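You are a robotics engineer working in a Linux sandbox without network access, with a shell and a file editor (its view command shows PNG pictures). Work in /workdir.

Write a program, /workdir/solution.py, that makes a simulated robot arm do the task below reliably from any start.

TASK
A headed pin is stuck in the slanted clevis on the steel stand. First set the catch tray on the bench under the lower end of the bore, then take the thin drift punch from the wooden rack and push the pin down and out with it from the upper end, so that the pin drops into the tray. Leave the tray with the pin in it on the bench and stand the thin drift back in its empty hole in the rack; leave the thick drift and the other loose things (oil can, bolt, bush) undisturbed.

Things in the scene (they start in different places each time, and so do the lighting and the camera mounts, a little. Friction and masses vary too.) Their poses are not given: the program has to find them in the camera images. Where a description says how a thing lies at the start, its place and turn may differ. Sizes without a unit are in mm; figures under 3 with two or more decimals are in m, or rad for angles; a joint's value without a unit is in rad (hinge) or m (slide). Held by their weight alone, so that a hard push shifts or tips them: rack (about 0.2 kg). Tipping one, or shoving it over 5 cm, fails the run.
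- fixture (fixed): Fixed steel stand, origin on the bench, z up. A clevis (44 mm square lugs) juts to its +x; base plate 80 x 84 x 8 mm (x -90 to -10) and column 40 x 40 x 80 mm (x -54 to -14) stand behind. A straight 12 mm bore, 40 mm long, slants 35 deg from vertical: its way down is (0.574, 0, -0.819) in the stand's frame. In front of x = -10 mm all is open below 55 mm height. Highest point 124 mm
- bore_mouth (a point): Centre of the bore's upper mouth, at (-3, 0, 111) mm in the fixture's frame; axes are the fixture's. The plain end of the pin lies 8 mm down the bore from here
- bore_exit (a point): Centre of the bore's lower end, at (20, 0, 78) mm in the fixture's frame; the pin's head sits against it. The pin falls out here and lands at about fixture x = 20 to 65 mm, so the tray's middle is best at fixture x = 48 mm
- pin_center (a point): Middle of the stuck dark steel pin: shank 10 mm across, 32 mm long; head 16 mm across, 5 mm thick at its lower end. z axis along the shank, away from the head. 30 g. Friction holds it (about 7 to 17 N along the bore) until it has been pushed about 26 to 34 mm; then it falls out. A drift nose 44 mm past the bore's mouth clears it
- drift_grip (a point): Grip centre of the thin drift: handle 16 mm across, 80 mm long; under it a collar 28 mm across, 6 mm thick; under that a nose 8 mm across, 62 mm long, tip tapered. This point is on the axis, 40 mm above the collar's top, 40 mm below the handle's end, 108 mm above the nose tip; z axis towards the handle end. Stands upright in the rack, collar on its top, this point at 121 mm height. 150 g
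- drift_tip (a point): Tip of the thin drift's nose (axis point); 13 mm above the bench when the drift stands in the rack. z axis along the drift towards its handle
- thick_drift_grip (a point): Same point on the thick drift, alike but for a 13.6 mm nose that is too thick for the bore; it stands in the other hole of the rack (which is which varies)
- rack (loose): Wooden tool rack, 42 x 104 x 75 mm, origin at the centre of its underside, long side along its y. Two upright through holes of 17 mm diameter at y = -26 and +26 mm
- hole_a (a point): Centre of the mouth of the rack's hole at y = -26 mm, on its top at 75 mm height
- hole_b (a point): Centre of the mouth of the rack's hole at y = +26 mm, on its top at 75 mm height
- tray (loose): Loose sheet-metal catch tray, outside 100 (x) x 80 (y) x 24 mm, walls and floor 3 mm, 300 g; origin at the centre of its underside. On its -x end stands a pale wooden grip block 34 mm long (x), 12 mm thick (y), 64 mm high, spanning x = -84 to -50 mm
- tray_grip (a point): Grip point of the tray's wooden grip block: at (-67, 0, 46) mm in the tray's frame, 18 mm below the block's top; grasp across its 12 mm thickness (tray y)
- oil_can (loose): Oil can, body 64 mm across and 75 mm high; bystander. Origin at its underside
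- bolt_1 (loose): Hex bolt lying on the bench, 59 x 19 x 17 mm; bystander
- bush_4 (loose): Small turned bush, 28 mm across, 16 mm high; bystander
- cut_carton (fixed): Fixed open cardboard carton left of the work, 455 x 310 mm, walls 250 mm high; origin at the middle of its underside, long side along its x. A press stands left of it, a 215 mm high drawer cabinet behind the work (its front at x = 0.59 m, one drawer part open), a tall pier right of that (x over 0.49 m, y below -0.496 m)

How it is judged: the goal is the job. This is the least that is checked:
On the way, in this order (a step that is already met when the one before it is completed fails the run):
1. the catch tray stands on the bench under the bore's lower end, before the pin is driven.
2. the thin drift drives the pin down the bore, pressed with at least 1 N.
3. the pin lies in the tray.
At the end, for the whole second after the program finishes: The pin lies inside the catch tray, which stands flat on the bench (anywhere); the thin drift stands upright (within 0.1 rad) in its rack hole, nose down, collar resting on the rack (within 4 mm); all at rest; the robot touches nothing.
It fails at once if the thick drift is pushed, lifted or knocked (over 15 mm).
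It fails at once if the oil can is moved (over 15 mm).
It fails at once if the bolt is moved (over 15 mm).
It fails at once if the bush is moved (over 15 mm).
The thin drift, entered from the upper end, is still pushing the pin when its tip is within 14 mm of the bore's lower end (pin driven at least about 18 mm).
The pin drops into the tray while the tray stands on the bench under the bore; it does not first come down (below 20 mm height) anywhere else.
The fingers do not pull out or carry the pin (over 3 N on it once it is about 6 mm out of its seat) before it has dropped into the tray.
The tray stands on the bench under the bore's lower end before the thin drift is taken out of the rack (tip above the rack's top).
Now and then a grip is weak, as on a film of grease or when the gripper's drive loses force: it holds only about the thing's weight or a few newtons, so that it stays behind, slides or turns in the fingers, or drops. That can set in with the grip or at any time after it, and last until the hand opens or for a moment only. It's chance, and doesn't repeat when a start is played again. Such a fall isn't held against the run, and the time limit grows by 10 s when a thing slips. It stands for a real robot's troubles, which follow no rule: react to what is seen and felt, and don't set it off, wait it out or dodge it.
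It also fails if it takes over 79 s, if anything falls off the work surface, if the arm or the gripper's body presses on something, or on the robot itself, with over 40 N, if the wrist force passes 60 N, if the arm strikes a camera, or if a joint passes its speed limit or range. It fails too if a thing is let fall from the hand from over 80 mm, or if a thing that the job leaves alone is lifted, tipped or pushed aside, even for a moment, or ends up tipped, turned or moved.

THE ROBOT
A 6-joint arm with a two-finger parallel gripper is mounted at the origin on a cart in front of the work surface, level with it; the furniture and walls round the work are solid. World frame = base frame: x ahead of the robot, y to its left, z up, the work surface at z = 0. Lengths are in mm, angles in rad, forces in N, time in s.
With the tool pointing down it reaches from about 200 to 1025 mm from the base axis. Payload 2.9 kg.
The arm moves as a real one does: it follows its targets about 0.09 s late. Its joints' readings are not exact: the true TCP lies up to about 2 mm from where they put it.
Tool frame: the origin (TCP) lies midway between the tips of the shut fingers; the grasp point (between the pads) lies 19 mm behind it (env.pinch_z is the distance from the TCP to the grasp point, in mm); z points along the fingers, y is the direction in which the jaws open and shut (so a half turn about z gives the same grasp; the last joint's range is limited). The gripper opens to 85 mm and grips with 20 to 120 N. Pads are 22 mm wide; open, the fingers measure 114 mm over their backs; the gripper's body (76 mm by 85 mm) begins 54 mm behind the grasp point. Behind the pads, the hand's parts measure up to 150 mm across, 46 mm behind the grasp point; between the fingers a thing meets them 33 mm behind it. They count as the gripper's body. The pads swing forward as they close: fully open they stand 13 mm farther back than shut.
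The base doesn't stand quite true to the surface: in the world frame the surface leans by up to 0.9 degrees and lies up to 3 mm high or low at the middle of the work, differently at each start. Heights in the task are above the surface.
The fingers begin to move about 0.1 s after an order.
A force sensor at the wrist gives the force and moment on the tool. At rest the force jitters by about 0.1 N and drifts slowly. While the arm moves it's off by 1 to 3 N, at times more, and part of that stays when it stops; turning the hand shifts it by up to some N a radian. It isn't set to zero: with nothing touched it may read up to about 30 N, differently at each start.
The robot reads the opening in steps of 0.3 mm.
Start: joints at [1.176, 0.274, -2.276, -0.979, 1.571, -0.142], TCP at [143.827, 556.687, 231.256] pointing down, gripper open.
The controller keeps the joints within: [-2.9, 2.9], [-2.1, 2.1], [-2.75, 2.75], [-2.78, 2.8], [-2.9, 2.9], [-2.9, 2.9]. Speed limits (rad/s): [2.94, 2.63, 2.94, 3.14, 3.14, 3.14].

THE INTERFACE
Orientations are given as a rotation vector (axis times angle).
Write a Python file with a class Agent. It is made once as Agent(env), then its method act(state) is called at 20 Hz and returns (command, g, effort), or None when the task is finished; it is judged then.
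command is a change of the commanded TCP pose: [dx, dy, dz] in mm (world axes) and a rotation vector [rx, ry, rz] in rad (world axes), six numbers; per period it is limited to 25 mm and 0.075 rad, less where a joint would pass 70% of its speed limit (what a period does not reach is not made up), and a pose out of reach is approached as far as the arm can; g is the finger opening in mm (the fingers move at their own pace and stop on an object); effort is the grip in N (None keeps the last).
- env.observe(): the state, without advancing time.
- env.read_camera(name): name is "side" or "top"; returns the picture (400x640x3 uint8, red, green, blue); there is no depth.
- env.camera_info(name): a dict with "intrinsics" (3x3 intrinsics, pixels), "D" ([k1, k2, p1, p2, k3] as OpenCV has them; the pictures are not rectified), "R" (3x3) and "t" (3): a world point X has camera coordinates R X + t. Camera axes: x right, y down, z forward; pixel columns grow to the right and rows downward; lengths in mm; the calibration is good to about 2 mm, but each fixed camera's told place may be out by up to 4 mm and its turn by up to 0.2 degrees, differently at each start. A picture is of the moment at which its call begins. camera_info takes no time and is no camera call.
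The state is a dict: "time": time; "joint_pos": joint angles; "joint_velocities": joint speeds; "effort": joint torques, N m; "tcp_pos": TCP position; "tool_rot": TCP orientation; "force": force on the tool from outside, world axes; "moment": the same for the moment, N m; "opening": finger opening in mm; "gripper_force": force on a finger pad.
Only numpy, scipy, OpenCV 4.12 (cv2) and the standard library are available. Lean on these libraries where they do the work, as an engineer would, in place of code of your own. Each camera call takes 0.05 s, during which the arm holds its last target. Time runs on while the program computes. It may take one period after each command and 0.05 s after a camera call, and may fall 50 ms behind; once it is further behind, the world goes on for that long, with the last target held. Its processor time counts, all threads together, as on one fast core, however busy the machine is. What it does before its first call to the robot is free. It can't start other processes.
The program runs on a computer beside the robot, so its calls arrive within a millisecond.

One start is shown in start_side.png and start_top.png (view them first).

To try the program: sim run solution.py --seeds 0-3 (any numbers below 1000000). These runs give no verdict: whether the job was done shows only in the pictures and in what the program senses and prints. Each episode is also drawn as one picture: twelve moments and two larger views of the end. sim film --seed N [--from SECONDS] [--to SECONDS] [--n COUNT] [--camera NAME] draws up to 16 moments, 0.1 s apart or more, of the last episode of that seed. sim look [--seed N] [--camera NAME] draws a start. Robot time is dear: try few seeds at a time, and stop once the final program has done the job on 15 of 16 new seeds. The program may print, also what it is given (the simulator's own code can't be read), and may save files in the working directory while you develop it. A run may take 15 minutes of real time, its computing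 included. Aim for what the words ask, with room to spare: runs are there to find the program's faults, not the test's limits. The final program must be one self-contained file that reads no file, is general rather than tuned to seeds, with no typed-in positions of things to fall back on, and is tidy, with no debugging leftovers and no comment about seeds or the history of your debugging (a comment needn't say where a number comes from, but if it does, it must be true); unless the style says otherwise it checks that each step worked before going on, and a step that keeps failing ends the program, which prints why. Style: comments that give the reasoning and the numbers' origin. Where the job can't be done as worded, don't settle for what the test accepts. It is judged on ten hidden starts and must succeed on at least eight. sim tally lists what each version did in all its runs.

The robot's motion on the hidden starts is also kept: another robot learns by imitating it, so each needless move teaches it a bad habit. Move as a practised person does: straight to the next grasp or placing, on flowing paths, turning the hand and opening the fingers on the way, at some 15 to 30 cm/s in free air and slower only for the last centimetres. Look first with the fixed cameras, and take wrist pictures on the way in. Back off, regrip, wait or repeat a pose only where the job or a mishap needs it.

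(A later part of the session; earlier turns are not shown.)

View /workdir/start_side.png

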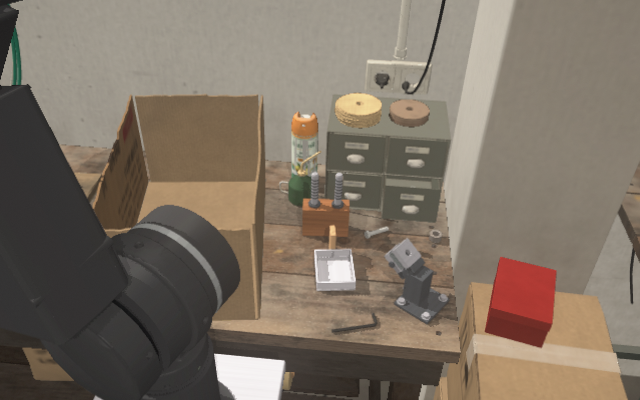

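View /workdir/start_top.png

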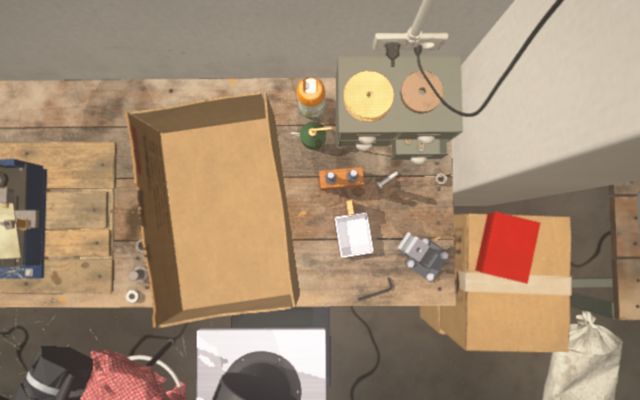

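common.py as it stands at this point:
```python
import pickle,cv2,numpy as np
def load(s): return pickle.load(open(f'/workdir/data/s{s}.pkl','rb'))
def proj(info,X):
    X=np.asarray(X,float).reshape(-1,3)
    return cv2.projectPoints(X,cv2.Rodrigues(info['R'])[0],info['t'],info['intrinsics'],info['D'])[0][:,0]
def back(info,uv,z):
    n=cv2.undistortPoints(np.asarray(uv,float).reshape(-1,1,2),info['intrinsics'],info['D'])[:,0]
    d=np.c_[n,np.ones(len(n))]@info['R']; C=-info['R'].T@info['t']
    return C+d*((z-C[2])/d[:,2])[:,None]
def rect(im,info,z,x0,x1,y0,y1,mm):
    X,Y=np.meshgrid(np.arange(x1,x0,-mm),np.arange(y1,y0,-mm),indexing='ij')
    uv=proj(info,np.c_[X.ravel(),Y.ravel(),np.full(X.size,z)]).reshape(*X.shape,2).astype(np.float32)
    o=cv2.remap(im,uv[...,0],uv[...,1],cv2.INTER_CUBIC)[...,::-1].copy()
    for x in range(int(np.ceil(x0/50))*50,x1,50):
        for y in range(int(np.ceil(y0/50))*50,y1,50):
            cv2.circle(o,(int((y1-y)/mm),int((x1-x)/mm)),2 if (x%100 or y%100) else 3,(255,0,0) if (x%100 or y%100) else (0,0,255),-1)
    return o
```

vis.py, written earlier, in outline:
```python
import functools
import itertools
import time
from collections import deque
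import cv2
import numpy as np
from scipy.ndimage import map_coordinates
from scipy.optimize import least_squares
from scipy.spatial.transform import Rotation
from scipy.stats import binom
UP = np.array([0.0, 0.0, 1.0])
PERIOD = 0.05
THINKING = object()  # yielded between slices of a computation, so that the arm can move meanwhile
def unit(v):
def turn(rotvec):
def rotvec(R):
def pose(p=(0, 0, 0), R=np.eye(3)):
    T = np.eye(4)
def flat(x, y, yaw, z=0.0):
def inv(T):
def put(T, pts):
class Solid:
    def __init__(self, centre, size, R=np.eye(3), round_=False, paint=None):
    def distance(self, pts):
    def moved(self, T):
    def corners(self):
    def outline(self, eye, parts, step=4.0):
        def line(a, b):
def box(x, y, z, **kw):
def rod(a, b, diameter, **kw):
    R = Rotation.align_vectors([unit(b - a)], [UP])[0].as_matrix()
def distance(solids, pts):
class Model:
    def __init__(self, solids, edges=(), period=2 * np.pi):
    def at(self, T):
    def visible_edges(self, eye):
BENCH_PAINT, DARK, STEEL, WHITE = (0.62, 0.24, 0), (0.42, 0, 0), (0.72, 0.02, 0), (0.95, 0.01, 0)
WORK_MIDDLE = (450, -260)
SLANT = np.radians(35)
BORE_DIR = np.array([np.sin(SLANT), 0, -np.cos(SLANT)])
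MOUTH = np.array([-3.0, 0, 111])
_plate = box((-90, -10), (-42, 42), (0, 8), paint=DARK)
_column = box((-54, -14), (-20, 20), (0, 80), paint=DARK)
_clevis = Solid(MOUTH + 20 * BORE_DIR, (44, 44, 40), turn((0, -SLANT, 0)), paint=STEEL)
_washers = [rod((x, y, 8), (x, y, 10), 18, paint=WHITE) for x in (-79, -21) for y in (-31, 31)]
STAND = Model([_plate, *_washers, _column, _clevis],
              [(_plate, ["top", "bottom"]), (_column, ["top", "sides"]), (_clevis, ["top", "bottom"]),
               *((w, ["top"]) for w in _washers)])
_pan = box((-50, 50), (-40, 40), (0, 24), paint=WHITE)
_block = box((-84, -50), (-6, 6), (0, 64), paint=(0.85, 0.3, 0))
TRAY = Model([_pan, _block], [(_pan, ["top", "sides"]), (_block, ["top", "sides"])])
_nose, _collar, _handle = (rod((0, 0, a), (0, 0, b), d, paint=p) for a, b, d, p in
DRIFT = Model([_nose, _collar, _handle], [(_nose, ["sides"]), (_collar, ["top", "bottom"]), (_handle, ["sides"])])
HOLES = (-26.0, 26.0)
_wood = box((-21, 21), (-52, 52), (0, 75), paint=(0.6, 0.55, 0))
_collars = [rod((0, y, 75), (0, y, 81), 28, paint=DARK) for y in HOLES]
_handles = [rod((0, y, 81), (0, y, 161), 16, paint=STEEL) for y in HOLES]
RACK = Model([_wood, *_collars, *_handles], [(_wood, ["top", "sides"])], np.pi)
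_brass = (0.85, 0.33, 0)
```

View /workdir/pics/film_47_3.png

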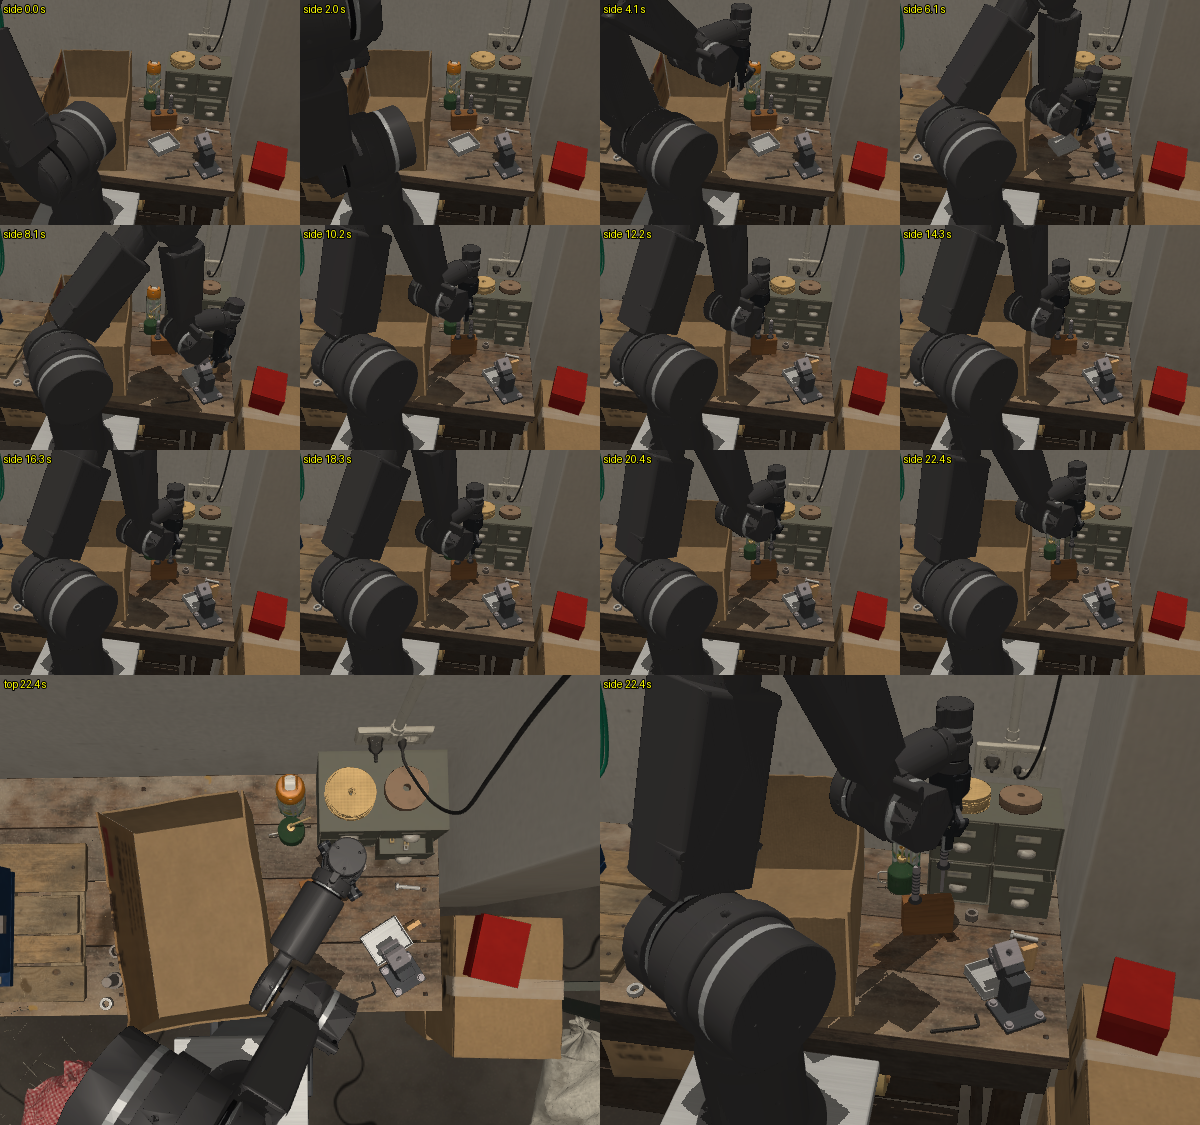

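```bash
cd /workdir; cat > t8.py <<'E'
from common import *
from vis import *
import glob
np.set_printoptions(precision=2,suppress=True,linewidth=200)
D=[]
for f in ['data/exp1.pkl']+glob.glob('data/exp2*'):
    log,_,_=pickle.load(open(f,'rb'))
    t=np.array([l['time'] for l in log]);q=np.array([l['joint_pos'] for l in log]);qc=np.array([joints(pose(l['cp'],turn(l['cR']))) for l in log])
    n=np.rint(t/.05).astype(int); full=np.searchsorted(n,np.arange(n[-1]+1),'right')-1
    D.append((qc[full],q,n))
def simulate(P,qc,q0):
    # P: (...,5) D,k,B,tau,inertia ; quasi-static joint
    Dd,k,B,tau,M=np.moveaxis(P,-1,0); dt=.01
    q=q0+0*Dd;qf=q.copy();i=0*q;out=[];prev=qc[0];v=0*q
    for c in qc:
        out.append(q)
        for s in range(5):
            r=prev+(c-prev)*(s+1)/5
            vf=(r-qf)/tau; qf=qf+vf*dt
            e=qf-q; i=i+k*e*dt
            u=e+i+M*vf
            q=q+np.sign(u)*np.maximum(abs(u)-Dd,0)/(B+M+dt)*dt
        prev=c
    return np.array(out)
x0=np.array([[d*1e-3,k,.01,.06,.05] for d,k in zip([3,5,4.8,3.6,3.5,4.1],[2.6,2,3.6,2.8,1.4,1.6])])
def res(P): return np.concatenate([(simulate(P,qc,q[0])[n]-(q if P.ndim==2 else q[:,None])) for qc,q,n in D])*1e3
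P=x0.copy()
for it in range(14):
    h=np.abs(P)*.02+1e-5
    R=res(np.array([P]+[P+h*np.eye(5)[a] for a in range(5)]))
    for j in range(6):
        r=R[:,0,j];J=(R[:,1:,j]-r[:,None])/.02; w=1/np.sqrt(1+(r/.7)**2)
        st=np.linalg.solve((J.T*w)@J+20*np.eye(5),-(J.T*w)@r); P[j]*=np.exp(np.clip(st,-.4,.4))
print(P*[1e3,1,1e3,1e3,1e3],np.sqrt((res(P)**2).mean(0)),np.median(abs(res(P)),0))
np.save('data/servo.npy',P)
E
python3 t8.py
```

```text
[[  8.57  11.27  50.57 107.38   4.75]
 [ 11.23   7.23  41.16 106.78   1.01]
 [  6.18   5.08  21.87 106.85   9.91]
 [  4.64   7.85  18.52 108.03  16.72]
 [  4.91   0.99   0.7  100.89  12.21]
 [  5.3    4.71   0.12 110.62 150.55]] [ 1.33  4.7   2.77  2.09  1.   38.05] [0.69 1.85 1.22 0.87 0.77 1.46]
```

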